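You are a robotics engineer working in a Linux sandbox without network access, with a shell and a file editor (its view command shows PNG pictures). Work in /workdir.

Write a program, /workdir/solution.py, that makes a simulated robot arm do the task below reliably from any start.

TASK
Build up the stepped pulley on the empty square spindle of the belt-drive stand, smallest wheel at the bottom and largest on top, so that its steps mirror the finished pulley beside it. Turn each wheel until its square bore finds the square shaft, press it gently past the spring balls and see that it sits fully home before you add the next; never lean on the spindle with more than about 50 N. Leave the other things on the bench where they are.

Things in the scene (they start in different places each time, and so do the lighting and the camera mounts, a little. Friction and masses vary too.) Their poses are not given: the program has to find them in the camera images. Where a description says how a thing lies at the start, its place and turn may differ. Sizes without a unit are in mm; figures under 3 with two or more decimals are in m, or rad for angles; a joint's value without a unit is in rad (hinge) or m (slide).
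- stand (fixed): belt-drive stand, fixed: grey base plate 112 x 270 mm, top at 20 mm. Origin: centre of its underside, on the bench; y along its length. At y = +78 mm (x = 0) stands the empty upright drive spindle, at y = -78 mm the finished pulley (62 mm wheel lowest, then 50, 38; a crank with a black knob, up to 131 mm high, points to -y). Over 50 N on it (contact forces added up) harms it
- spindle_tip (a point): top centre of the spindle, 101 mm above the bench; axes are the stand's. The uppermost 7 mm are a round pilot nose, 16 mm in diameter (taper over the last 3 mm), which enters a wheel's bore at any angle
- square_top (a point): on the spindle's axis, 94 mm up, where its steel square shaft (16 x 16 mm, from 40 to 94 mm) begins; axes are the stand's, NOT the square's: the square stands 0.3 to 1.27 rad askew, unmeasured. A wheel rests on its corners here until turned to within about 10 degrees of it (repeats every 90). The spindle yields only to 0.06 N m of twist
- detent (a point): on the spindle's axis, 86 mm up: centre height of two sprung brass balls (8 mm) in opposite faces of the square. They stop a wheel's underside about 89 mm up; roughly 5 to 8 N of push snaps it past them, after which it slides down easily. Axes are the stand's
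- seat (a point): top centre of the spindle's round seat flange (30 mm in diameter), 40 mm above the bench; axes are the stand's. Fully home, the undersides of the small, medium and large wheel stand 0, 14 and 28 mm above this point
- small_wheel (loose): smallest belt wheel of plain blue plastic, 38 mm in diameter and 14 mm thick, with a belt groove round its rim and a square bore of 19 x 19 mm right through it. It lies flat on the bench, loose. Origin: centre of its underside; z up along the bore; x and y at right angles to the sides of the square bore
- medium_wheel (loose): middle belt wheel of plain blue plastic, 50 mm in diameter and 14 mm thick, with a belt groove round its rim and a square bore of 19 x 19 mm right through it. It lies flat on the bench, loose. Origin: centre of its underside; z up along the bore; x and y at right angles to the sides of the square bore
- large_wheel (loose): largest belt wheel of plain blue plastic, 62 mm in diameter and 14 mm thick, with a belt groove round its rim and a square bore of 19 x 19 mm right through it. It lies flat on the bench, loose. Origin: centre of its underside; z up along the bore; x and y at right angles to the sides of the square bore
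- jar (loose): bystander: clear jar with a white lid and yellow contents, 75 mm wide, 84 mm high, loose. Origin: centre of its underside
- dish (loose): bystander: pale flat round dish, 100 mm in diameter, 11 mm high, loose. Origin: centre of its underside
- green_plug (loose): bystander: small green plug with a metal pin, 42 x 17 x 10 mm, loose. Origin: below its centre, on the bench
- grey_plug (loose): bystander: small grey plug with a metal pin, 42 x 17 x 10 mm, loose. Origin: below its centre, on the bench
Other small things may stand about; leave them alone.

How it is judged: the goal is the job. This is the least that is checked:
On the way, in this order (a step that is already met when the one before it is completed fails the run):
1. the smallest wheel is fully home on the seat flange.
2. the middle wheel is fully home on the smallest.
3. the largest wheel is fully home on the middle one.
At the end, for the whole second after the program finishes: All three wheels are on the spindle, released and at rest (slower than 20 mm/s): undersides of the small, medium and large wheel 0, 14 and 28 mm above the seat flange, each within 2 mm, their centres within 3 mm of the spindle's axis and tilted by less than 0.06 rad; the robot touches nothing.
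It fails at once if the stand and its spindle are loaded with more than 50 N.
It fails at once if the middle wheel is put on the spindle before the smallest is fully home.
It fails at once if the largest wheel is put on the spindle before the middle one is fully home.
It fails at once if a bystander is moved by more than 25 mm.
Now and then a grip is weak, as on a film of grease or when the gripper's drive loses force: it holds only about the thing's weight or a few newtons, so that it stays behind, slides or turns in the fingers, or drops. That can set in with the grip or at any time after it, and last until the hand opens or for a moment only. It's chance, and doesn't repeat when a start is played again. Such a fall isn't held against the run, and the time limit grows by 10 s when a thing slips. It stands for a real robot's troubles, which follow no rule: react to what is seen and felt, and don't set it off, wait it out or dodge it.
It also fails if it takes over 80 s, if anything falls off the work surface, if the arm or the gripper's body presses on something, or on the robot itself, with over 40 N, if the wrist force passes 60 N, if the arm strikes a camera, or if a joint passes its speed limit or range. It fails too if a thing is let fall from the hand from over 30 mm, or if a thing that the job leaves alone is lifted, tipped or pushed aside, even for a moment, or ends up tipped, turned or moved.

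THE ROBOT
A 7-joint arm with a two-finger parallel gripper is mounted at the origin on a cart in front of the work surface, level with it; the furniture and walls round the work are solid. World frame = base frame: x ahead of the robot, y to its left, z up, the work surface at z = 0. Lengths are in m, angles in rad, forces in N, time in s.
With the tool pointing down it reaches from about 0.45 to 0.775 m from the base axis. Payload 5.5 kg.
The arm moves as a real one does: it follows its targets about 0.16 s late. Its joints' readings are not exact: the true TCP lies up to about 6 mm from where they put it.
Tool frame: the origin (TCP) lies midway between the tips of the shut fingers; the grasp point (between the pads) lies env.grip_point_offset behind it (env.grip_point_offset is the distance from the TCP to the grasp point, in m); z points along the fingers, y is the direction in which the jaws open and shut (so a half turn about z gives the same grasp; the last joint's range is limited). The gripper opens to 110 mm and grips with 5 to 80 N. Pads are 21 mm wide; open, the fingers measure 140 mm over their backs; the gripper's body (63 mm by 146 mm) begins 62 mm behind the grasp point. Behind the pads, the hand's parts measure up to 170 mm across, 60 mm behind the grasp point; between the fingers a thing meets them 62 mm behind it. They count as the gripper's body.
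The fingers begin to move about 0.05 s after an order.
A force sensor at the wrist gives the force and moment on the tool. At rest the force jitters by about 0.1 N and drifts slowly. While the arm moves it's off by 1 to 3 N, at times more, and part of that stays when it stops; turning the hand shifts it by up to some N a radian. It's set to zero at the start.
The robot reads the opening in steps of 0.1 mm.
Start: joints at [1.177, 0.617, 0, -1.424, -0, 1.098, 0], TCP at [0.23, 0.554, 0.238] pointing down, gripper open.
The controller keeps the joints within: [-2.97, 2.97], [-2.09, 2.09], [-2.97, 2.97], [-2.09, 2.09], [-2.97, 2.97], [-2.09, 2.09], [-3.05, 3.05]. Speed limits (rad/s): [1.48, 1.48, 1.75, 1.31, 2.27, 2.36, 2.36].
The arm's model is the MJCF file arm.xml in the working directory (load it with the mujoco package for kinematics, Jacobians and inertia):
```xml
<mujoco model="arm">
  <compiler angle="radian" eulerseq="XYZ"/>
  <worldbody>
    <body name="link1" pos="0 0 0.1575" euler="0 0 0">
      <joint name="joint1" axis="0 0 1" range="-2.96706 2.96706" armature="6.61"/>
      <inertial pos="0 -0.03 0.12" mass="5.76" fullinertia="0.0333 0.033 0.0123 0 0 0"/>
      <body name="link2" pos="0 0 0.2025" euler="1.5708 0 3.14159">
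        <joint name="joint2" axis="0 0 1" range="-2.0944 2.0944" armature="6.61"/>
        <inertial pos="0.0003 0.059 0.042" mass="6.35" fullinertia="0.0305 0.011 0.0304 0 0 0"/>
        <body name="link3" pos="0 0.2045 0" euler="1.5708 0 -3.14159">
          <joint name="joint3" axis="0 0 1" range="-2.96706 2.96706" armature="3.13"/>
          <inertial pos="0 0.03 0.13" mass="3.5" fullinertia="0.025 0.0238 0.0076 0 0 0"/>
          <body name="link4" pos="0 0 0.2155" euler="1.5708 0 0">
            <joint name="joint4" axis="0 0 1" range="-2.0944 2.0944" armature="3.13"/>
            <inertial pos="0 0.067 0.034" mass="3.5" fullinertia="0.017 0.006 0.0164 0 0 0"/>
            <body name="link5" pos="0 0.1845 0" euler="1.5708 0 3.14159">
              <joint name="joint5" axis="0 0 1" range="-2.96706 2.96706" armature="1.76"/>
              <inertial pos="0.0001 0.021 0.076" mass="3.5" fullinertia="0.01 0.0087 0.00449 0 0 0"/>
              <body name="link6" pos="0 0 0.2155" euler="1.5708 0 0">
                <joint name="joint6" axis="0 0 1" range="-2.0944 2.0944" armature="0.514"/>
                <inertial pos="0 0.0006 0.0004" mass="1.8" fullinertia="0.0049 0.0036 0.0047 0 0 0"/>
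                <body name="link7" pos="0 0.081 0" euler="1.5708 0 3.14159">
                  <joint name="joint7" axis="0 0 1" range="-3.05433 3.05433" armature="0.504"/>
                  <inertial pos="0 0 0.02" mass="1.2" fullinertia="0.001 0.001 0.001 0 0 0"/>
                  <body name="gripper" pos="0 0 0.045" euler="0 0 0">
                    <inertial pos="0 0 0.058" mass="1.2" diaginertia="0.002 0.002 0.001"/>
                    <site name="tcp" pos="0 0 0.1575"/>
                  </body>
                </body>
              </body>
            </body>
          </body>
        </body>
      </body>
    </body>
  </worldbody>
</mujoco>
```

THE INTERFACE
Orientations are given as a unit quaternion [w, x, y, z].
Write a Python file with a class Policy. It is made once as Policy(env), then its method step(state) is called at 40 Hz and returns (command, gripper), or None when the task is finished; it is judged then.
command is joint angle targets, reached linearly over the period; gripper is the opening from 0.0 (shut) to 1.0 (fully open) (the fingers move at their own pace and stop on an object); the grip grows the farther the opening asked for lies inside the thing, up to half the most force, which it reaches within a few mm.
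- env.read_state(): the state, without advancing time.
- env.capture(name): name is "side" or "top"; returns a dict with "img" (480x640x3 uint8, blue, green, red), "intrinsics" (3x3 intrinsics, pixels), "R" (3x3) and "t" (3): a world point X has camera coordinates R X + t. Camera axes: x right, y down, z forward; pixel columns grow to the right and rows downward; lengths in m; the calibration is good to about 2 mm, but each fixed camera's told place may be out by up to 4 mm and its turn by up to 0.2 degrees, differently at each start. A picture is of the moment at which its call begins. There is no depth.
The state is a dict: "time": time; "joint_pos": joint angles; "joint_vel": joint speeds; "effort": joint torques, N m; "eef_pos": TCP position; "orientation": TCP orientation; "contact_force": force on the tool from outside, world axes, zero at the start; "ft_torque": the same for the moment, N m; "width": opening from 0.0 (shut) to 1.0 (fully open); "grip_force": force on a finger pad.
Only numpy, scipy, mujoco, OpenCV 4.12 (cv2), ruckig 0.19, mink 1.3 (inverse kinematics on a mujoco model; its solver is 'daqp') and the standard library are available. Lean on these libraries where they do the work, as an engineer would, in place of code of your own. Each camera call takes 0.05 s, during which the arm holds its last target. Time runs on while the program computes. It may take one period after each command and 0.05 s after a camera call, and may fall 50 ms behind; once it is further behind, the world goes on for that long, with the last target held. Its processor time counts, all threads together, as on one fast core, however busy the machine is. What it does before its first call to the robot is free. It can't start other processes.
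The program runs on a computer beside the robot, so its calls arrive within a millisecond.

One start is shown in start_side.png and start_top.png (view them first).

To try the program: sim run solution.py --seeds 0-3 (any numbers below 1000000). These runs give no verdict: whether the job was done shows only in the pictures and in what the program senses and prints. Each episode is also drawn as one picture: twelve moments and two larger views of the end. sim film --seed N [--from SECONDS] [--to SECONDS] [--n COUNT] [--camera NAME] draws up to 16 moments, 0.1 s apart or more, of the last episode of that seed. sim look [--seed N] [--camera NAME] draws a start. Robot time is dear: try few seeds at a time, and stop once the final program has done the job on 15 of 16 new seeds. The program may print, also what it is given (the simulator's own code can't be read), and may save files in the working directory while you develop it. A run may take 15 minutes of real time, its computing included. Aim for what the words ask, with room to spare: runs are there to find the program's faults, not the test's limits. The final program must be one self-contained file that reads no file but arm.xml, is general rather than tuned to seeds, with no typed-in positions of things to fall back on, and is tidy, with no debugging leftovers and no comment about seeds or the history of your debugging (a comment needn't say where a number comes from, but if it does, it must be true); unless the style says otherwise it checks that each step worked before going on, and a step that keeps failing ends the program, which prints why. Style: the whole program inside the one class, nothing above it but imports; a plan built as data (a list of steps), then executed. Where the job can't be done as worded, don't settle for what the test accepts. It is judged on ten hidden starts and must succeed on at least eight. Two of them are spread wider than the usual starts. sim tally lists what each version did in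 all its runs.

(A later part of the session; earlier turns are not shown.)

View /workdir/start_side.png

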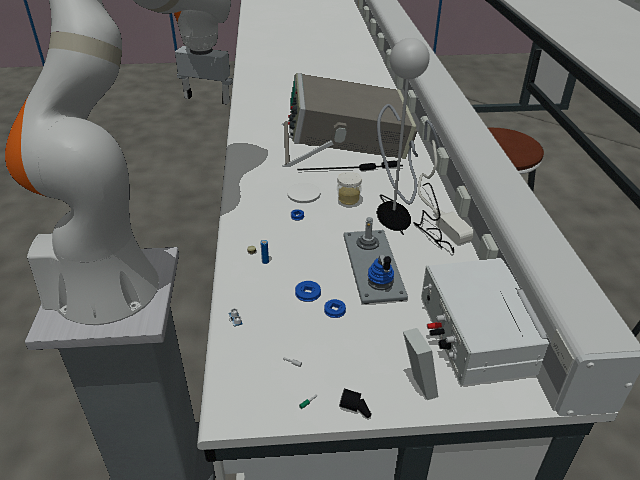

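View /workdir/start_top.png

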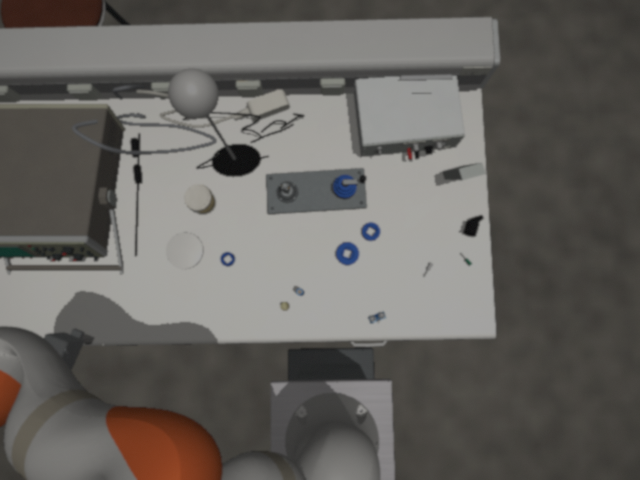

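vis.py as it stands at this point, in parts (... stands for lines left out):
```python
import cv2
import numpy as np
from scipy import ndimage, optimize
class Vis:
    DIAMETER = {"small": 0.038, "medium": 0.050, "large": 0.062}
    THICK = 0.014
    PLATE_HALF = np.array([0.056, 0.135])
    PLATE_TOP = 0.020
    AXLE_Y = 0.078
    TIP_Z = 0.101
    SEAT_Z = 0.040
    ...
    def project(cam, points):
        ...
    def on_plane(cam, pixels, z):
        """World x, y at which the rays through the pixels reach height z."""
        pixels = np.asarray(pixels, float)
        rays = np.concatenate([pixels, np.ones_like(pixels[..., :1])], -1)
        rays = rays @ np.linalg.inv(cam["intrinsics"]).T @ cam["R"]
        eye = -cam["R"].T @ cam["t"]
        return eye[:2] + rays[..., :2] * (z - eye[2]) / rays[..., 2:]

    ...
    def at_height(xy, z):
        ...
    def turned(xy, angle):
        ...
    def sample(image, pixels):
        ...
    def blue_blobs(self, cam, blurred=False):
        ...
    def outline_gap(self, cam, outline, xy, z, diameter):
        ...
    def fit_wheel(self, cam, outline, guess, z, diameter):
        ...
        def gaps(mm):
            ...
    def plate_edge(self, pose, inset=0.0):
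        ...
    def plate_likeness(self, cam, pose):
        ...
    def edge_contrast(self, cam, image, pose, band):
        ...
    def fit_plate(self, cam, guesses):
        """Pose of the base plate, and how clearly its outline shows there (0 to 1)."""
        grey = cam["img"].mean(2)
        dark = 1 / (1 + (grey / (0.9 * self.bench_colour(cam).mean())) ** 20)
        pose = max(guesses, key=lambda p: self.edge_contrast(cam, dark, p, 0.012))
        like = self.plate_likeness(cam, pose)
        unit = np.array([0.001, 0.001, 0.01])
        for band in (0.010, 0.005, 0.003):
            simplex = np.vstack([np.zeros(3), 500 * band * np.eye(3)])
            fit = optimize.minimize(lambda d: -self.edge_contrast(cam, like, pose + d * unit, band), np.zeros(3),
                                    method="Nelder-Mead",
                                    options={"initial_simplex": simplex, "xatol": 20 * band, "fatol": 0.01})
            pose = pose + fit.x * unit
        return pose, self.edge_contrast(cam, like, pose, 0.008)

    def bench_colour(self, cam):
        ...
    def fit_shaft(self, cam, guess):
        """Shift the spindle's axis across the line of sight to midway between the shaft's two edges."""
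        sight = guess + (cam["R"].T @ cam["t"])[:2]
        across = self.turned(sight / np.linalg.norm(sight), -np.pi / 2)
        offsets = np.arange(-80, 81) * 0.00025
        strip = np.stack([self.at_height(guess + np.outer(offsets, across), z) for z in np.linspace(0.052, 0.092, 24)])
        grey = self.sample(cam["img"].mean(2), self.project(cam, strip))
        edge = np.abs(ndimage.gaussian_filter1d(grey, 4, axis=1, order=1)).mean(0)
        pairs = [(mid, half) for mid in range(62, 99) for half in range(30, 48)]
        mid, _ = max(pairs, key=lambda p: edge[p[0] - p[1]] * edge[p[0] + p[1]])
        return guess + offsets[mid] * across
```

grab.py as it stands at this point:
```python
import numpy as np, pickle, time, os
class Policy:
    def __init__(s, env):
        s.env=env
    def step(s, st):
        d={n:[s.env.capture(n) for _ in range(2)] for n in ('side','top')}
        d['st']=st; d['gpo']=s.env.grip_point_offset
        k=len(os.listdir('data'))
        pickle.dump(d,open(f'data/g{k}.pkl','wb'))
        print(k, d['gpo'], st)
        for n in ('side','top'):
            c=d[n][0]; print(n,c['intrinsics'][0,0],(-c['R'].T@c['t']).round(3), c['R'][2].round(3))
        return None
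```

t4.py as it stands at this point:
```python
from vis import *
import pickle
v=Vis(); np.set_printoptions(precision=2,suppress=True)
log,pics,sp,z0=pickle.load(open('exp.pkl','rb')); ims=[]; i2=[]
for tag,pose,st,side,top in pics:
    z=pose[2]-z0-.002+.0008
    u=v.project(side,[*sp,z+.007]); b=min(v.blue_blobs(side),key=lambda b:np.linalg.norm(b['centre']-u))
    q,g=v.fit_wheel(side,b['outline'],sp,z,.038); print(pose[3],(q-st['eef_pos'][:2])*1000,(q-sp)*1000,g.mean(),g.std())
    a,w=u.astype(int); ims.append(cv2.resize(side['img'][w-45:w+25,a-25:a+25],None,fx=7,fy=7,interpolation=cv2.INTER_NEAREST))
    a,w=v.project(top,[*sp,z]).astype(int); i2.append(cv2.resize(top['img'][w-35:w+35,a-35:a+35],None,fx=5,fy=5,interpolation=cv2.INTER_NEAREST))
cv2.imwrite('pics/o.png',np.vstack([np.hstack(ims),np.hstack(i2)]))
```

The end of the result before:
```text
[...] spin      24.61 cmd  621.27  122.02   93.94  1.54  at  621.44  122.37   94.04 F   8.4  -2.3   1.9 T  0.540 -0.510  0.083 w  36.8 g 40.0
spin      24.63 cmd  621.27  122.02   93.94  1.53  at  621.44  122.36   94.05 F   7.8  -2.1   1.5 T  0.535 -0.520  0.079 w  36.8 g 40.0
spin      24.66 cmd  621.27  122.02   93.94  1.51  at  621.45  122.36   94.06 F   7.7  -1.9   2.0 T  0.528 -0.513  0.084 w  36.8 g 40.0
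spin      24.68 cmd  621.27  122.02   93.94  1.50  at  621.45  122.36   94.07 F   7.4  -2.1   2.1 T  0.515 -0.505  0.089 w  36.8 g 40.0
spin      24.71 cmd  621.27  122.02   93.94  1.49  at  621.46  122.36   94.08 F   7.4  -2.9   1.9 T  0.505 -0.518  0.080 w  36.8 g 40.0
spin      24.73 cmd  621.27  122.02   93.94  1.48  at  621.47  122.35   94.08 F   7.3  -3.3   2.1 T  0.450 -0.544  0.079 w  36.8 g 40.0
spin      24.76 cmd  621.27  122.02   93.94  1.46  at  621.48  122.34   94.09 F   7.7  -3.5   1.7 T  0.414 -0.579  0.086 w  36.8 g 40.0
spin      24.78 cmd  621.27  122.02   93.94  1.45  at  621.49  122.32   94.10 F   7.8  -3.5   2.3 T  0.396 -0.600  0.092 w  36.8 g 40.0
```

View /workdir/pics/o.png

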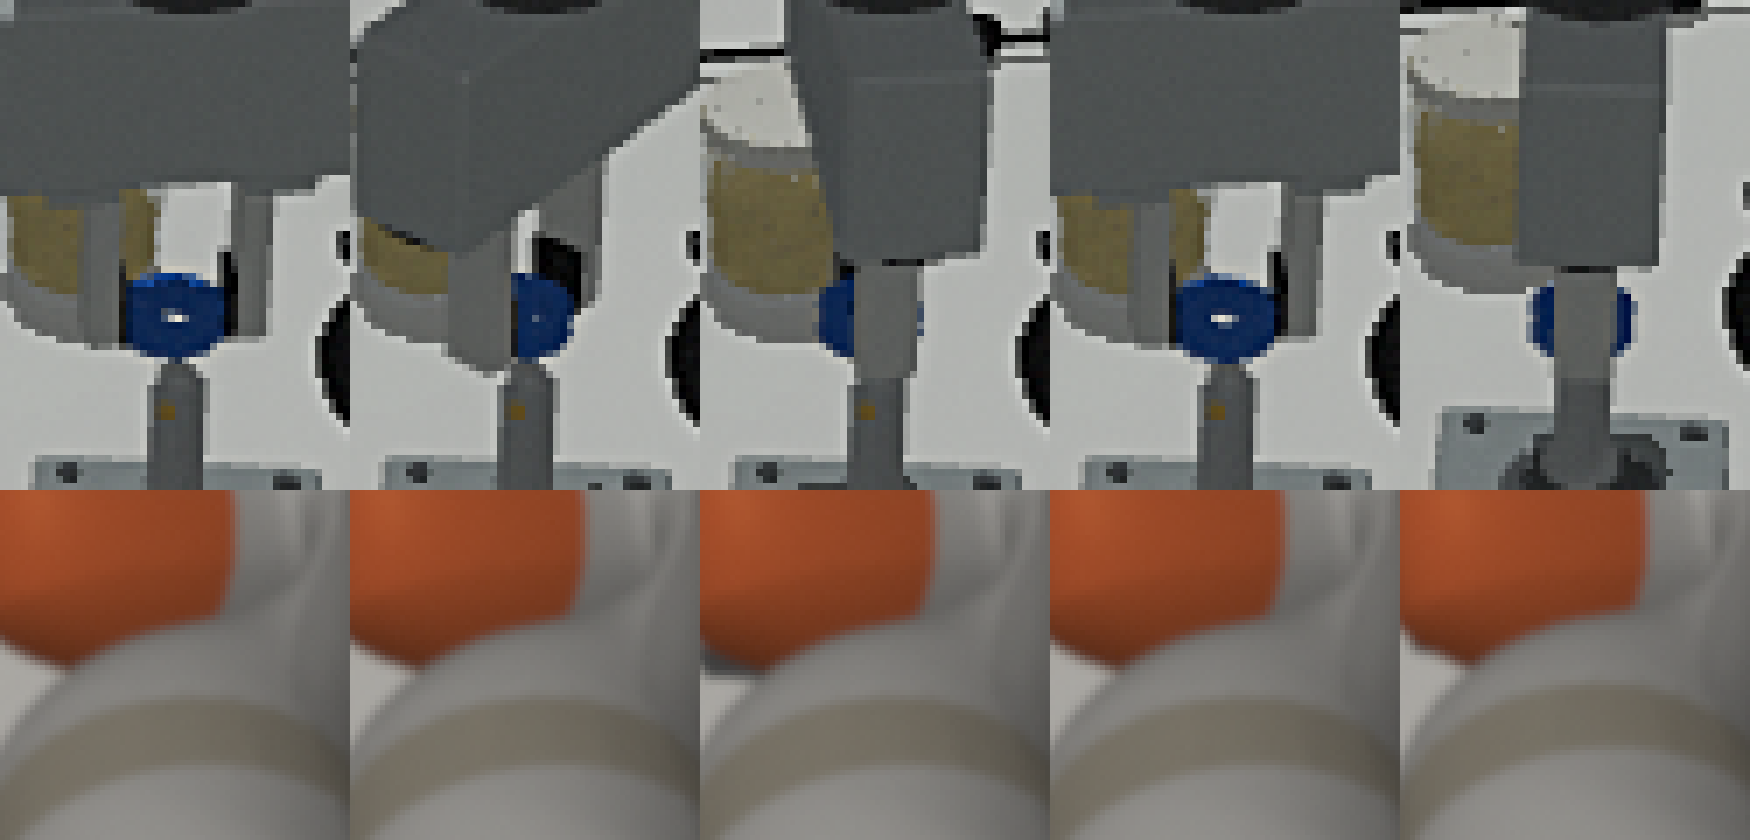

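```bash
cd /workdir; cat > solution.py <<'E'
import cv2
import mink
import mujoco
import numpy as np
import ruckig
from scipy import ndimage, optimize


class Policy:
    """Stacks three wheels on the square spindle, smallest first.

    The cameras find the wheels and the stand, the side camera lines up the held wheel with the spindle, and
    the wrist sensor does the rest. Actions are generators that yield once per control period and return None
    on success or a sentence that says what went wrong. A pose is (x, y, z, yaw) of the downward-pointing
    tool, yaw being the direction in which the jaws move. A wheel's height is that of its underside.
    """

    # The parts
    DIAMETER = {"small": 0.038, "medium": 0.050, "large": 0.062}
    HOME_Z = {"small": 0.040, "medium": 0.054, "large": 0.068}
    THICK = 0.014
    PLATE_HALF = np.array([0.056, 0.135])
    PLATE_Z = 0.020
    AXLE_Y = 0.078
    SQUARE_Z = 0.094
    DETENT_Z = 0.089

    # The robot
    DT = 0.025
    LAG = 0.16
    OPENING = 0.110
    SPEED_LIMIT = np.array([1.48, 1.48, 1.75, 1.31, 2.27, 2.36, 2.36])
    SENSOR_LEVER = 0.2      # from the wrist sensor to the held wheel
    SERVO_GIVE = 4.5e-5     # m by which the arm falls short of its target per N
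    PUSH_GAIN = 1.2e-4      # m of target lead per N of missing push

    # The method
    TRAVEL_Z = 0.155        # above the crank
    HOVER_Z = 0.110
    TIP_GAP = 0.002         # finger tips above the underside of a gripped wheel
    JAW_ROOM = 0.014        # between each open pad and the rim
    SQUEEZE = 0.008
    LIGHT_PUSH = 5.0
    FIRM_PUSH = 14.0
    TURN_RATE = 0.6
    MAX_FAULTS = 4

    def __init__(self, env):
        self.env = env
        self.plan = [("survey", None)] + [(action, wheel) for wheel in self.DIAMETER
                                          for action in ("pick", "line_up", "thread", "press", "inspect")]

        model = mujoco.MjModel.from_xml_path("arm.xml")
        self.arm = mink.Configuration(model)
        self.tool_task = mink.FrameTask("tcp", "site", position_cost=10.0, orientation_cost=1.0)
        self.elbow_task = mink.PostureTask(model, cost=[0, 0, 1, 0, 0, 0, 0])
        self.elbow_task.set_target(np.zeros(7))
        self.limits = [mink.ConfigurationLimit(model, min_distance_from_limits=0.012)]

        self.state = env.read_state()
        self.park_joints = self.state["joint_pos"].copy()
        self.joints = self.park_joints.copy()
        self.pose = self.measured_pose()
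        self.jaws = self.OPENING
        self.tares = []             # (yaw, side force, lift force) read with the hand in free air
        self.bias_swing = 0j        # the part of the side-force bias that turns with the hand

        self.blue_level = {}        # per camera, the blueness of lit plastic
        self.plate = None           # (x, y, turn) as the top camera sees it
        self.spindle = None         # as the side camera sees it
        self.camera_gap = None      # side camera's reading of a place minus the top camera's
        self.hand_gap = None        # side camera's reading of the tool's axis minus the arm's
        self.clutter = None         # points on the edges of whatever is on the bench
        self.lying = {}             # (x, y, z) of each loose wheel, as the top camera sees it

        self.bench_z = None         # the arm's z reading with the finger tips on the bench
        self.spindle_dz = None      # the arm's z reading minus the held wheel's height, at the spindle
        self.hover_pose_z = None
        self.axis = None            # the arm's x, y reading with the tool on the spindle's axis
        self.axis_felt = False
        self.in_hand = np.zeros(2)  # held wheel's centre from the tool's axis, in the frame of the jaws
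        self.centred = False
        self.pick_pose = None
        self.missed_yaw = None
        self.program = self.execute()

    def step(self, state):
        self.state = state
        try:
            next(self.program)
        except StopIteration:
            return None
        return self.joints, self.jaws / self.OPENING

    def execute(self):
        """Work through the plan; after a fault, find the wheel and take up the plan where that allows."""
        index, faults = 0, dict.fromkeys(self.DIAMETER, 0)
        while index < len(self.plan):
            action, wheel = self.plan[index]
            fault = yield from getattr(self, action)(wheel)
            if fault is None:
                index += 1
                continue
            if wheel is None:
                print(f"Stopped: {fault}.")
                return
            print(f"{self.state['time']:.1f} s, {wheel} wheel, {action}: {fault}.")
            faults[wheel] += 1
            if faults[wheel] > self.MAX_FAULTS:
                print(f"Stopped: the {wheel} wheel has failed {faults[wheel]} times.")
                return
            resume = yield from self.recover(wheel)
            if resume is None:
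                print(f"Stopped: the {wheel} wheel is not to be seen lying flat within reach.")
                return
            index = self.plan.index((resume, wheel))
        print(f"All three wheels are home after {self.state['time']:.1f} s.")

    # ---------------------------------------------------------------- steps of the plan

    def survey(self, _):
        """Find the wheels, the stand and its spindle."""
        self.tare()
        fault = self.read_scene()
        if fault:
            yield from self.park(swing=0.3)
            fault = self.read_scene()
        return fault

    def pick(self, wheel):
        """Straddle the wheel, feel for the surface under it, grip and lift."""
        floor = self.lying[wheel][2]
        shift = self.camera_gap / 2 if self.hand_gap is None else self.camera_gap - self.hand_gap
        xy = self.lying[wheel][:2] + shift
        yaw = self.grasp_yaw(wheel)
        expected, doubt = (floor, 0.007) if self.bench_z is None else (floor + self.bench_z, 0.004)
        if floor > 0:
            doubt = 0.012
        self.jaws = self.DIAMETER[wheel] + 2 * self.JAW_ROOM
        yield from self.travel([*xy, self.TRAVEL_Z, yaw], [*xy, expected + doubt, yaw])
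        yield from self.settle()
        self.tare()
        touched = yield from self.touch_down(expected - 0.008)
        if touched is None or touched > expected + 0.008:
            self.missed_yaw = yaw
            return "the fingers did not meet the surface at the expected height"
        if floor == 0:
            self.bench_z = touched
        if self.spindle_dz is None:
            self.spindle_dz = touched - floor + self.TIP_GAP
            self.hover_pose_z = self.HOVER_Z + self.spindle_dz
        self.pick_pose = self.pose.copy()
        yield from self.grip(wheel)
        if not self.holds(wheel):
            self.missed_yaw = yaw
            return "the jaws did not close on its full width"
        self.missed_yaw = None
        return None

    def line_up(self, wheel):
        """Carry the wheel over the spindle and see how it sits in the hand."""
        sight = self.spindle - self.side_eye
        broadside = np.arctan2(sight[1], sight[0]) + np.array([-np.pi, np.pi]) / 2
        yaw, flipped = sorted(broadside, key=lambda angle: abs(angle - self.pose[3]))
        over = self.spindle if self.axis is None else self.axis
        yield from self.travel(self.raised(), [*over, self.TRAVEL_Z, yaw], [*over, self.hover_pose_z, yaw],
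                               holding=wheel)
        seen = yield from self.sight_held(wheel)
        if seen is None:
            return "it is no longer level in the hand"
        if self.hand_gap is None or np.linalg.norm(seen - self.hand_gap) > 0.004:
            # Half a turn reverses the wheel's offset in the hand and leaves every other offset as it is.
            yield from self.travel([*self.pose[:3], flipped])
            first, seen = seen, (yield from self.sight_held(wheel))
            if seen is None:
                return "it is no longer level in the hand"
            gap = (first + seen) / 2
            if self.hand_gap is None:
                self.hand_gap, self.axis = gap, self.spindle - gap
            elif np.linalg.norm(gap - self.hand_gap) > 0.003:
                return "it has slid down in the fingers"
        else:
            gap = self.hand_gap
        self.in_hand = np.array([0.0, self.turned(seen - gap, -self.pose[3])[1]])
        self.centred = self.axis_felt
        above = self.axis - self.turned(self.in_hand, self.pose[3])
        yield from self.travel([*above, 0.103 + self.spindle_dz, self.pose[3]])
        return None

    def thread(self, wheel):
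        """Lower the wheel over the nose and turn it until its bore sinks on to the square."""
        on_tip, on_square = self.SQUARE_Z + 0.003, self.DETENT_Z + 0.002
        yield from self.sink(wheel, on_square)
        if self.height() > on_tip:
            yield from self.spiral(wheel, self.height() - 0.002)
            yield from self.sink(wheel, on_square)
            self.centred = False
            if self.height() > on_tip:
                self.forget_calibration()
                return "its bore did not find the nose"
        for _ in range(2):
            if self.height() <= on_square or not self.holds(wheel):
                break
            if not self.centred and not (yield from self.centre_on_nose()):
                return "the walls of its bore could not be felt"
            if (yield from self.turn_until_it_sinks(wheel)):
                break
            self.centred = False
        else:
            return "its bore did not find the square"
        return None if self.holds(wheel) else "it slipped out of the fingers"

    def press(self, wheel):
        """Push the wheel past the spring balls and down until it bears on what lies below."""
        home = self.HOME_Z[wheel]
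        for goal, push, speed in ((self.DETENT_Z - 0.007, self.FIRM_PUSH, 0.012),
                                  (home + 0.005, self.FIRM_PUSH, 0.025),
                                  (home - 0.004, 0.7 * self.FIRM_PUSH, 0.008)):
            yield from self.sink(wheel, goal, push, speed)
            if not self.holds(wheel):
                return "it slipped out of the fingers"
            if self.height() > max(goal, home + 0.003):
                return f"it stuck {1000 * (self.height() - home):.0f} mm short of home"
        if self.height() <= home - 0.004:
            return "no seat was felt, so it has slid in the fingers"
        if abs(self.height() - home) > 0.002 and wheel != "small":
            return f"it came to rest {1000 * (self.height() - home):+.1f} mm from home"
        return None

    def inspect(self, wheel):
        """Let go, draw back and see that the wheel has stayed home."""
        yield from self.release(wheel)
        height = self.height_on_spindle(wheel)
        if height is None or abs(height - self.HOME_Z[wheel]) > 0.003:
            return "the camera does not show it at home"
        return None

    def recover(self, wheel):
        """Free the hand safely and find the wheel. Returns the step to go on with, or None."""
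        at_spindle = np.linalg.norm(self.pose[:2] - self.spindle) < 0.03
        if self.holds(wheel) and at_spindle and self.height() > self.SQUARE_Z + 0.003:
            yield from self.put_back(wheel)
        yield from self.release(wheel)
        yield from self.wait(0.3)
        height = self.height_on_spindle(wheel)
        if height is not None:
            yield from self.regrip(wheel, height)
            return "thread"
        for swing in (0.0, 0.3):
            yield from self.park(swing)
            top = self.env.capture("top")
            found = self.find_wheels(top)
            if wheel in found and 0.40 < np.linalg.norm(found[wheel][:2]) < 0.78:
                self.lying.update(found)
                self.clutter = self.find_clutter(top)
                return "pick"
        return None

    # ---------------------------------------------------------------- handling

    def grip(self, wheel):
        self.jaws = self.DIAMETER[wheel] - self.SQUEEZE
        yield from self.wait(0.45)

    def holds(self, wheel):
        return abs(self.state["width"] * self.OPENING - self.DIAMETER[wheel] + 0.0008) < 0.002

    def release(self, wheel):
        """Take the load off, open the jaws and rise to travel height."""
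        if self.pose[2] < self.TRAVEL_Z:
            self.aim([*self.pose[:2], self.state["eef_pos"][2] + 0.0003, self.pose[3]])
        self.jaws = self.DIAMETER[wheel] + 2 * self.JAW_ROOM
        yield from self.wait(0.25)
        yield from self.travel(self.raised())

    def put_back(self, wheel):
        """Lower a badly held wheel on to the place it was taken from."""
        x, y, z, yaw = self.pick_pose
        yield from self.travel(self.raised(), [x, y, self.TRAVEL_Z, yaw], [x, y, z + self.DIAMETER[wheel] / 2, yaw])
        yield from self.settle()
        self.tare()
        yield from self.touch_down(z + 0.001, speed=0.015)

    def regrip(self, wheel, height):
        """Take a fresh hold of a wheel that is on the spindle."""
        rest = min((self.SQUARE_Z, self.DETENT_Z, self.HOME_Z[wheel]), key=lambda z: abs(z - height))
        if abs(rest - height) < 0.003:
            height = rest
        xy = self.spindle if self.axis is None else self.axis
        yaw = self.pose[3]
        yield from self.travel([*xy, self.TRAVEL_Z, yaw], [*xy, height + self.spindle_dz, yaw])
        yield from self.settle()
        self.tare()
        yield from self.grip(wheel)
        self.in_hand, self.centred = np.zeros(2), False

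    def forget_calibration(self):
        if not self.axis_felt:
            self.hand_gap = self.axis = None

    def grasp_yaw(self, wheel):
        """The jaw direction that keeps fingers and hand farthest from other things, with little turning."""
        centre, radius = self.lying[wheel][:2], self.DIAMETER[wheel] / 2
        points = self.clutter - centre
        distance = np.linalg.norm(points, axis=1)
        points = points[(distance > radius + 0.014) & (distance < 0.15)]
        tall = np.array([self.axle(self.plate, side) for side in (-1, 1)]) - centre

        def gap_to_box(xy, yaw, half):
            return np.linalg.norm(np.maximum(np.abs(self.turned(xy, -yaw)) - half, 0), axis=1)

        def cost(yaw):
            fingers = np.exp(-gap_to_box(points, yaw, [radius + self.JAW_ROOM + 0.015, 0.011]) / 0.006).sum()
            hand = np.exp(-gap_to_box(points, yaw, [0.085, 0.032]) / 0.01).sum()
            axles = np.maximum(0.05 - gap_to_box(tall, yaw, [0.085, 0.032]), 0).sum()
            again = 0 if self.missed_yaw is None else np.cos(yaw - self.missed_yaw) ** 2
            return fingers + 0.02 * hand + 5000 * axles + 20 * again + abs(yaw - self.pose[3])

        return min(np.arctan2(centre[1], centre[0]) + np.pi / 2 + np.arange(-2.4, 2.41, 0.1), key=cost)

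    # ---------------------------------------------------------------- moving by feel

    def height(self):
        """Height of the held wheel at the spindle."""
        return self.state["eef_pos"][2] - self.spindle_dz

    def raw_forces(self):
        """Side force (as x + iy) and lift force. The side force is taken from the moment, which is quieter."""
        moment = self.state["ft_torque"]
        return complex(-moment[1], moment[0]) / self.SENSOR_LEVER, self.state["contact_force"][2]

    def tare(self):
        """Zero the sensor in free air, and refit how its bias turns with the hand."""
        self.tares.append((self.measured_pose()[3], *self.raw_forces()))
        turn = np.exp(1j * np.array([tare[0] for tare in self.tares]))
        side = np.array([tare[1] for tare in self.tares])
        turn -= turn.mean()
        self.bias_swing = np.vdot(turn, side) / (np.vdot(turn, turn) + 0.01)

    def forces(self):
        """Side force (x, y) and lift force that the tool feels."""
        yaw, side_zero, lift_zero = self.tares[-1]
        side, lift = self.raw_forces()
        side -= side_zero + self.bias_swing * (np.exp(1j * self.measured_pose()[3]) - np.exp(1j * yaw))
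        return np.array([side.real, side.imag]), lift - lift_zero

    def touch_down(self, lowest, speed=0.0045):
        """Creep down to the first touch and back off at once. Returns the z reading of the touch, or None."""
        while self.forces()[1] < 2.5:
            if self.pose[2] < lowest:
                return None
            self.aim(self.pose - [0, 0, speed * self.DT, 0])
            yield
        touched = self.state["eef_pos"][2]
        self.aim([*self.pose[:2], touched + self.TIP_GAP, self.pose[3]])
        yield from self.wait(0.2)
        return touched

    def lean(self, push, speed, turn=0.0, slide=None):
        """One period of bearing down with a set force while turning about the wheel's centre.

        Sideways the wheel gives way to the spindle, unless a slide is ordered.
        """
        side, lift = self.forces()
        lead = self.SERVO_GIVE * lift + min(speed * self.LAG, max(self.PUSH_GAIN, speed * self.LAG / push) * (push - lift))
        if slide is None:
            size = np.linalg.norm(side)
            slide = side / max(size, 1e-6) * np.clip(size - 0.6, 0, 6) * 0.001 * self.DT
        yaw = self.pose[3] + turn
        xy = self.pose[:2] + slide + self.turned(self.in_hand, self.pose[3]) - self.turned(self.in_hand, yaw)
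        self.aim([*xy, self.state["eef_pos"][2] - max(lead, -0.002), yaw])
        yield

    def sink(self, wheel, goal, push=LIGHT_PUSH, speed=0.006):
        """Go down until the wheel is at the goal height, is stopped or is lost."""
        trail = []
        while self.height() > goal and self.holds(wheel):
            trail.append(self.height())
            patience = 8 if push <= self.LIGHT_PUSH else 14
            stalled = len(trail) > patience and trail[-patience] - trail[-1] < 0.00015
            if (stalled and self.forces()[1] > 0.6 * push) or len(trail) * self.DT > 5:
                return
            yield from self.lean(push, speed)

    def spiral(self, wheel, goal):
        """Slide the wheel over the spindle's tip in widening circles until it sinks to the goal height."""
        angle, offset = 0.0, np.zeros(2)
        while self.height() > goal and angle < 6 * np.pi and self.holds(wheel):
            radius = 0.0025 * angle / (2 * np.pi)
            slide = self.turned([radius, 0], angle) - offset
            offset += slide
            if self.forces()[1] > 1.5:
                angle += 0.012 * self.DT / max(radius, 0.002)
            yield from self.lean(self.LIGHT_PUSH, 0.006, slide=slide)

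    def centre_on_nose(self):
        """Lift the wheel off the square's corners and centre it between the walls of its bore."""
        self.aim([*self.pose[:2], self.state["eef_pos"][2] + 0.0012, self.pose[3]])
        yield from self.wait(0.15)
        for direction in np.eye(2):
            walls = []
            for way in (direction, -direction):
                start = self.state["eef_pos"][:2]
                while -self.forces()[0] @ way < 1.0:
                    if (self.pose[:2] - start) @ way > 0.008:
                        return False
                    self.aim(self.pose + [*(way * 0.008 * self.DT), 0, 0])
                    yield
                walls.append(self.state["eef_pos"][:2])
                self.aim([*walls[-1], *self.pose[2:]])
                yield
            middle = self.pose[:2] + direction * ((np.mean(walls, axis=0) - self.pose[:2]) @ direction)
            self.aim([*middle, *self.pose[2:]])
            yield from self.wait(0.2)
        if self.axis_felt:
            self.in_hand = self.turned(self.axis - self.pose[:2], -self.pose[3])
        else:
            self.axis = self.pose[:2] + self.turned(self.in_hand, self.pose[3])
        self.axis_felt = self.centred = True
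        return True

    def turn_until_it_sinks(self, wheel):
        """Turn the wheel on the square's corners, but only while they carry it. True once it has sunk."""
        yield from self.sink(wheel, self.DETENT_Z + 0.002)
        resting, start_yaw, deadline = self.height(), self.pose[3], self.state["time"] + 6
        if resting <= self.DETENT_Z + 0.002:
            return True
        way = np.sign(np.arctan2(self.pose[1], self.pose[0]) + np.pi / 2 - start_yaw) or 1.0
        while self.height() > resting - 0.002:
            if abs(self.pose[3] - start_yaw) > 1.9 or self.state["time"] > deadline or not self.holds(wheel):
                return False
            carried = np.clip((self.forces()[1] - 1.5) / 2, 0, 1) * (self.height() > resting - 0.001 or 0.3)
            yield from self.lean(self.LIGHT_PUSH, 0.006, turn=way * self.TURN_RATE * carried * self.DT)
        return True

    # ---------------------------------------------------------------- moving in free air

    def measured_pose(self):
        joints = self.state["joint_pos"]
        return np.array([*self.state["eef_pos"], joints[0] + np.pi / 2 - joints[6]])

    def raised(self):
        return [*self.pose[:2], self.TRAVEL_Z, self.pose[3]]

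    def solve(self, pose):
        """Joint angles for a pose, with the elbow up."""
        x, y, z, yaw = pose
        cos, sin = np.cos(yaw), np.sin(yaw)
        rotation = mink.SO3.from_matrix(np.array([[-sin, cos, 0], [cos, sin, 0], [0, 0, -1.0]]))
        self.tool_task.set_target(mink.SE3.from_rotation_and_translation(rotation, np.array([x, y, z])))
        guess = self.joints.copy()
        guess[0] = np.arctan2(y, x)
        guess[6] = np.clip(guess[0] + np.pi / 2 - yaw, -3.0, 3.0)
        self.arm.update(guess)
        for _ in range(30):
            change = mink.solve_ik(self.arm, [self.tool_task, self.elbow_task], 1.0, "daqp",
                                   damping=1e-5, limits=self.limits)
            size = np.abs(change).max()
            self.arm.integrate_inplace(change * 0.4 / max(size, 0.4), 1.0)
            if size < 0.002:
                break
        return self.arm.q

    def aim(self, pose):
        """Make a nearby pose the target of this period."""
        self.pose = np.array(pose, float)
        self.joints = self.solve(self.pose)

    def travel(self, *poses, holding=None):
        """Pass through the poses, ending early at the first one if the held wheel has been lost by then."""
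        route = self.follow([self.solve(pose) for pose in poses])
        for leg in route:
            if holding and leg == 0 and len(poses) > 1 and not self.holds(holding):
                pass
            yield
        self.pose = np.array(poses[-1], float)

    def follow(self, waypoints):
        """Run jerk-limited legs between joint waypoints, overlapping them to round the corners."""
        origin, legs, end, previous = self.joints, [], 0.0, 0.0
        for source, target in zip([origin, *waypoints], waypoints):
            request, leg = ruckig.InputParameter(7), ruckig.Trajectory(7)
            request.current_position, request.target_position = source, target
            request.max_velocity = 0.75 * self.SPEED_LIMIT
            request.max_acceleration = [2.5] * 6 + [6.0]
            request.max_jerk = [20.0] * 6 + [40.0]
            request.synchronization = ruckig.Synchronization.Phase
            ruckig.Ruckig(7).calculate(request, leg)
            begin = end - min(0.25, 0.4 * previous, 0.4 * leg.duration)
            legs.append((begin, leg, source))
            end, previous = begin + leg.duration, leg.duration
        for time in np.arange(self.DT, end + self.DT, self.DT):
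            self.joints = origin + sum(leg.at_time(np.clip(time - begin, 0, leg.duration))[0] - source
                                       for begin, leg, source in legs)
            yield

    def park(self, swing):
        """Take the arm out of the top camera's view."""
        yield from self.follow([self.park_joints + [swing, 0, 0, 0, 0, 0, 0]])
        yield from self.wait(0.3)
        self.pose = self.measured_pose()

    def wait(self, seconds):
        for _ in range(round(seconds / self.DT)):
            yield

    def settle(self):
        """Wait for the arm to catch up with its target."""
        for _ in range(30):
            if np.abs(self.state["joint_pos"] - self.joints).max() < 0.001:
                return
            yield

    # ---------------------------------------------------------------- seeing

    def read_scene(self):
        top, side = self.env.capture("top"), self.env.capture("side")
        self.side_eye = -(side["R"].T @ side["t"])[:2]
        for name, view in (("top", top), ("side", side)):
            self.blue_level[name] = np.partition(self.blueness(view).ravel(), -300)[-300]

        guesses = [np.array([*(self.on_plane(top, blob["centre"], 0.055) + self.turned([0, self.AXLE_Y], turn)), turn])
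                   for blob in self.blue_blobs(top) if blob["area"] > 200 for turn in np.arange(-np.pi, np.pi, 0.06)]
        if not guesses:
            return "the finished pulley is not to be seen"
        self.plate, clear_from_top = self.fit_plate(top, guesses)
        self.lying = self.find_wheels(top)
        if len(self.lying) < len(self.DIAMETER):
            return "not all three wheels are to be seen"
        gaps = [self.fit_wheel(side, self.outline_near(side, place), place, wheel)[0] - place[:2]
                for wheel, place in self.lying.items()]
        self.camera_gap = np.median(gaps, axis=0)
        plate, clear_from_side = self.fit_plate(side, [self.plate + [*self.camera_gap, 0]])
        if min(clear_from_top, clear_from_side) < 0.3:
            return "the stand is not to be seen"
        self.spindle = self.fit_shaft(side, self.axle(plate, 1))
        self.clutter = self.find_clutter(top)
        return None

    def find_wheels(self, top):
        """Places of the blue rings that lie flat on the bench or on the base plate."""
        found = {}
        for blob in self.blue_blobs(top):
            local = self.turned(self.on_plane(top, blob["centre"], self.PLATE_Z) - self.plate[:2], -self.plate[2])
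            floor = self.PLATE_Z if np.all(np.abs(local) < self.PLATE_HALF) else 0.0
            centre = self.on_plane(top, blob["centre"], floor + self.THICK / 2)
            across = 2 * np.linalg.norm(self.on_plane(top, blob["outline"], floor + self.THICK / 2) - centre, axis=1)
            mounted = floor > 0 and np.hypot(local[0], abs(local[1]) - self.AXLE_Y) < 0.025
            for wheel, diameter in self.DIAMETER.items():
                if blob["hole"] > 8 and not mounted and abs(across.mean() - diameter) < 0.005 and across.std() < 0.005:
                    found[wheel] = np.array([*centre, floor])
        return found

    def find_clutter(self, top):
        """Bench points at which the top picture shows an edge, even one as faint as the dish's."""
        grey = cv2.GaussianBlur(np.log(top["img"].mean(2) + 10), (0, 0), 0.8)
        pixels = np.argwhere(np.hypot(*np.gradient(grey)) > 0.008)[:, ::-1]
        return self.on_plane(top, pixels, 0.007)

    def sight_held(self, wheel):
        """Where the side camera sees the hovering wheel, relative to the arm's reading; None if it is not level."""
        yield from self.settle()
        if not self.holds(wheel):
            return None
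        self.tare()
        side = self.env.capture("side")
        place = np.array([*(self.pose[:2] + (0 if self.hand_gap is None else self.hand_gap)), self.HOVER_Z])
        centre, share = self.fit_wheel(side, self.outline_near(side, place), place, wheel)
        return centre - self.pose[:2] if share > 0.7 else None

    def height_on_spindle(self, wheel):
        """The height at which the side camera shows this wheel on the spindle, or None."""
        side = self.env.capture("side")
        outline = self.outline_near(side, [*self.spindle, 0.07], reach=26)
        heights = np.arange(self.HOME_Z[wheel] - 0.005, 0.104, 0.0005)
        shares = [self.coverage(side, outline, [*self.spindle, z], wheel) for z in heights]
        best = np.argmax(ndimage.gaussian_filter1d(shares, 2))
        return heights[best] if shares[best] > 0.45 else None

    def bench_colour(self, view):
        grid = np.stack(np.meshgrid(np.linspace(0.35, 0.7, 20), np.linspace(-0.3, 0.35, 30)), -1).reshape(-1, 2)
        return self.median_colour(view, self.at_height(grid, 0.0))

    def median_colour(self, view, points):
        u, v = np.rint(self.project(view, points)).astype(int).T
        return np.median(view["img"][v.clip(0, 479), u.clip(0, 639)], axis=0)

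    def blueness(self, view):
        """Blue minus red, with the bench taken as white."""
        bench = self.bench_colour(view)
        gain = (bench.mean() / bench).astype(np.float32)
        return view["img"][..., 0] * gain[0] - view["img"][..., 2] * gain[2]

    @staticmethod
    def outline_of(mask):
        """Points (u, v) midway between a mask's pixels and their outside neighbours."""
        mask = np.pad(mask, 1)
        across = np.argwhere(mask[:, 1:] != mask[:, :-1]) + [0, 0.5]
        down = np.argwhere(mask[1:] != mask[:-1]) + [0.5, 0]
        return np.vstack([across, down])[:, ::-1] - 1

    def blue_blobs(self, top):
        labels, _ = ndimage.label(self.blueness(top) > 0.38 * self.blue_level["top"], np.ones((3, 3)))
        blobs = []
        for index, box in enumerate(ndimage.find_objects(labels), 1):
            patch = labels[box] == index
            if 50 < patch.sum() < 1500:
                filled, corner = ndimage.binary_fill_holes(patch), np.array([box[1].start, box[0].start])
                blobs.append({"outline": self.outline_of(filled) + corner,
                              "centre": np.argwhere(filled).mean(0)[::-1] + corner,
                              "area": filled.sum(), "hole": filled.sum() - patch.sum()})
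        return blobs

    def outline_near(self, side, place, reach=22):
        """Outline of the blue plastic that the side camera shows around a wheel's place."""
        corner = np.maximum(self.project(side, np.add(place, [0, 0, self.THICK / 2])).astype(int) - reach, 0)
        window = self.blueness(side)[corner[1]:corner[1] + 2 * reach + 1, corner[0]:corner[0] + 2 * reach + 1]
        return self.outline_of(ndimage.binary_fill_holes(window > 0.24 * self.blue_level["side"])) + corner

    def silhouette_gaps(self, view, outline, place, wheel):
        """Per outline point, its distance in pixels outside a level wheel's silhouette, and its bearing."""
        angles = np.linspace(0, 2 * np.pi, 48, endpoint=False)
        circle = np.column_stack([np.cos(angles), np.sin(angles)])
        rim = np.add(place[:2], circle * (self.DIAMETER[wheel] / 2 - 0.0005))
        hull = self.project(view, np.vstack([self.at_height(rim, place[2] + dz) for dz in (0, self.THICK)]))
        offset = outline - hull.mean(0)
        return (outline @ circle.T - (hull @ circle.T).max(0)).max(1), np.arctan2(offset[:, 1], offset[:, 0])

    def coverage(self, view, outline, place, wheel):
        """The share of a level wheel's silhouette that the outline follows."""
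        gaps, bearings = self.silhouette_gaps(view, outline, place, wheel)
        sectors = np.floor(bearings[np.abs(gaps) < 0.7] / (2 * np.pi) * 32) % 32
        return len(np.unique(sectors)) / 32

    def fit_wheel(self, view, outline, place, wheel):
        """Centre of a level wheel near a place and at its height, and the share of its silhouette that fits."""
        if len(outline) < 20:
            return place[:2], 0.0

        def moved(mm):
            return place + [*(mm / 1000), 0]

        def gaps(mm):
            return self.silhouette_gaps(view, outline, moved(mm), wheel)[0]

        starts = [np.array([dx, dy], float) for dx in range(-16, 17, 4) for dy in range(-21, 22, 7)]
        mm = max(starts, key=lambda start: np.exp(-(gaps(start) / 1.5) ** 2).sum())
        for scale in (1.0, 0.5):
            mm = optimize.least_squares(gaps, mm, loss="arctan", f_scale=scale, xtol=1e-3, ftol=1e-4).x
        return moved(mm)[:2], self.coverage(view, outline, moved(mm), wheel)

    def axle(self, plate, side):
        """Place of the empty spindle (side 1) or of the finished pulley (side -1)."""
        return plate[:2] + self.turned([0, side * self.AXLE_Y], plate[2])

    def plate_edge(self, plate, inset):
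        """Points round the top face of the base plate."""
        half_x, half_y = self.PLATE_HALF - inset
        long, short = np.linspace(-0.93, 0.93, 40) * half_y, np.linspace(-0.85, 0.85, 24) * half_x
        local = np.vstack([np.column_stack([np.full(40, sign * half_x), long]) for sign in (-1, 1)]
                          + [np.column_stack([short, np.full(24, sign * half_y)]) for sign in (-1, 1)])
        return self.at_height(plate[:2] + self.turned(local, plate[2]), self.PLATE_Z)

    def fit_plate(self, view, guesses):
        """Pose (x, y, turn) of the base plate, and how clearly its outline shows there (0 to 1)."""
        def contrast(image, plate, band):
            inner, outer = (self.sample(image, self.project(view, self.plate_edge(plate, k))) for k in (band, -band))
            return np.mean(inner - outer)

        img = view["img"].astype(np.float32)
        dark = 1 / (1 + (img.mean(2) / (0.9 * self.bench_colour(view).mean())) ** 20)
        plate = max(guesses, key=lambda guess: contrast(dark, guess, 0.012))
        colour = self.median_colour(view, self.plate_edge(plate, 0.016))
        unlike = np.linalg.norm(img - colour, axis=2) / np.linalg.norm(colour)
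        alike = cv2.GaussianBlur(1 / (1 + (unlike / 0.14) ** 4), (0, 0), 0.6)
        unit = np.array([0.001, 0.001, 0.01])
        for band in (0.010, 0.005, 0.003):
            options = {"initial_simplex": np.vstack([np.zeros(3), 500 * band * np.eye(3)]),
                       "xatol": 20 * band, "fatol": 0.01}
            plate = plate + unit * optimize.minimize(lambda d: -contrast(alike, plate + d * unit, band), np.zeros(3),
                                                     method="Nelder-Mead", options=options).x
        return plate, contrast(alike, plate, 0.008)

    def fit_shaft(self, side, guess):
        """Shift the spindle's axis across the line of sight to midway between the shaft's two edges."""
        sight = guess - self.side_eye
        across = self.turned(sight / np.linalg.norm(sight), -np.pi / 2)
        offsets = np.arange(-80, 81) * 0.00025
        strip = np.stack([self.at_height(guess + np.outer(offsets, across), z) for z in np.linspace(0.052, 0.092, 24)])
        grey = self.sample(side["img"].mean(2), self.project(side, strip))
        edge = np.abs(ndimage.gaussian_filter1d(grey, 4, axis=1, order=1)).mean(0)
        pairs = [(middle, half) for middle in range(66, 95) for half in range(30, 48)]
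        middle, _ = max(pairs, key=lambda pair: edge[pair[0] - pair[1]] * edge[pair[0] + pair[1]])
        return guess + offsets[middle] * across

    # ---------------------------------------------------------------- geometry

    @staticmethod
    def project(view, points):
        pixels = (np.asarray(points) @ view["R"].T + view["t"]) @ view["intrinsics"].T
        return pixels[..., :2] / pixels[..., 2:]

    def on_plane(self, view, pixels, z):
        """World x, y at which the rays through the pixels reach height z."""
        rays = self.at_height(pixels, 1.0) @ np.linalg.inv(view["intrinsics"]).T @ view["R"]
        eye = -view["R"].T @ view["t"]
        return eye[:2] + rays[..., :2] * (z - eye[2]) / rays[..., 2:]

    @staticmethod
    def at_height(xy, z):
        xy = np.asarray(xy, float)
        return np.concatenate([xy, np.full_like(xy[..., :1], z)], -1)

    @staticmethod
    def turned(xy, angle):
        cos, sin = np.cos(angle), np.sin(angle)
        return np.asarray(xy) @ np.array([[cos, sin], [-sin, cos]])

    @staticmethod
    def sample(image, pixels):
        return ndimage.map_coordinates(image, [pixels[..., 1], pixels[..., 0]], order=1, mode="nearest")
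E
python - <<'E'
s=open('/workdir/solution.py').read()
i=s.index("    def travel("); j=s.index("    def follow(")
s=s[:i]+'''    def travel(self, *poses):
        yield from self.follow([self.solve(pose) for pose in poses])
        self.pose = np.array(poses[-1], float)

'''+s[j:]
s=s.replace(""", yaw],
                               holding=wheel)""",", yaw])")
s=s.replace("        self.plate = None ","        self.side_eye = None\n        self.plate = None ")
open('/workdir/solution.py','w').write(s)
E
cat > t5.py <<'E'
import pickle,time,numpy as np,cv2
from solution import Policy
np.set_printoptions(precision=1,suppress=True,linewidth=200)
class Env:
    def __init__(s,d): s.d=d
    def capture(s,n): return s.d[n][0]
    def read_state(s): return s.d['st']
ims=[]
for k in range(12):
    d=pickle.load(open(f'data/g{k}.pkl','rb')); p=Policy(Env(d)); t=time.process_time()
    print(k,p.read_scene(),'%.2f'%(time.process_time()-t),p.spindle*1000,p.camera_gap*1000,[int(x) for x in p.blue_level.values()],p.height_on_spindle('small'),end=' ')
    side,top=d['side'][0],d['top'][0]
    print([round(p.fit_wheel(side,p.outline_near(side,pl),pl,w)[1],2) for w,pl in p.lying.items()])
    im=cv2.resize(top['img'],None,fx=2,fy=2)
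    for u in p.project(top,p.at_height(p.clutter,.007)): cv2.circle(im,tuple(np.rint(u*2).astype(int)),0,(0,0,255))
    for w,pl in p.lying.items():
        y=p.grasp_yaw(w); r=p.DIAMETER[w]/2+.029
        for a,b in((r,.011),(.085,.032)):
            cv2.polylines(im,[(2*p.project(top,p.at_height(pl[:2]+p.turned([[a,b],[a,-b],[-a,-b],[-a,b]],y),.007))).astype('i4')],True,(0,255,0))
    ims.append(im[290:690,290:910])
cv2.imwrite('pics/o.png',np.vstack([np.hstack(ims[i:i+3]) for i in range(0,12,3)]))
E
python t5.py
```

View /workdir/pics/o.png

```text
0 None 0.17 [597.   41.3] [ 5.2 -8.2] [86, 122] None [1.0, 1.0, 1.0]
1 None 0.16 [680.5   5.9] [-2.8  5. ] [86, 111] None [1.0, 1.0, 1.0]
2 None 0.16 [655.1 100.9] [ 1.9 -1.7] [77, 106] None [1.0, 1.0, 1.0]
3 None 0.16 [620.1 127.9] [-5.   1.4] [84, 116] None [1.0, 1.0, 0.94]
4 None 0.16 [682.1  13.8] [ 1.8 -2.1] [93, 89] None [0.97, 1.0, 1.0]
5 None 0.16 [610.3 190. ] [-1.9  3.9] [91, 128] None [0.97, 1.0, 1.0]
6 None 0.17 [661.7  52.7] [2.3 5.1] [69, 117] None [1.0, 1.0, 1.0]
7 None 0.16 [650.1 -10.8] [-4.7  0.5] [84, 121] None [1.0, 1.0, 0.97]
8 None 0.15 [629.   83.9] [ 2.3 -5.7] [79, 78] None [1.0, 1.0, 1.0]
9 None 0.15 [540.5  27.6] [-11.2   2. ] [82, 87] None [1.0, 1.0, 1.0]
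10 None 0.15 [665.4   4.2] [-2.4  5.9] [74, 66] None [1.0, 1.0, 1.0]
11 None 0.16 [572.6 -67.7] [6.  5.1] [93, 90] None [1.0, 1.0, 1.0]
```

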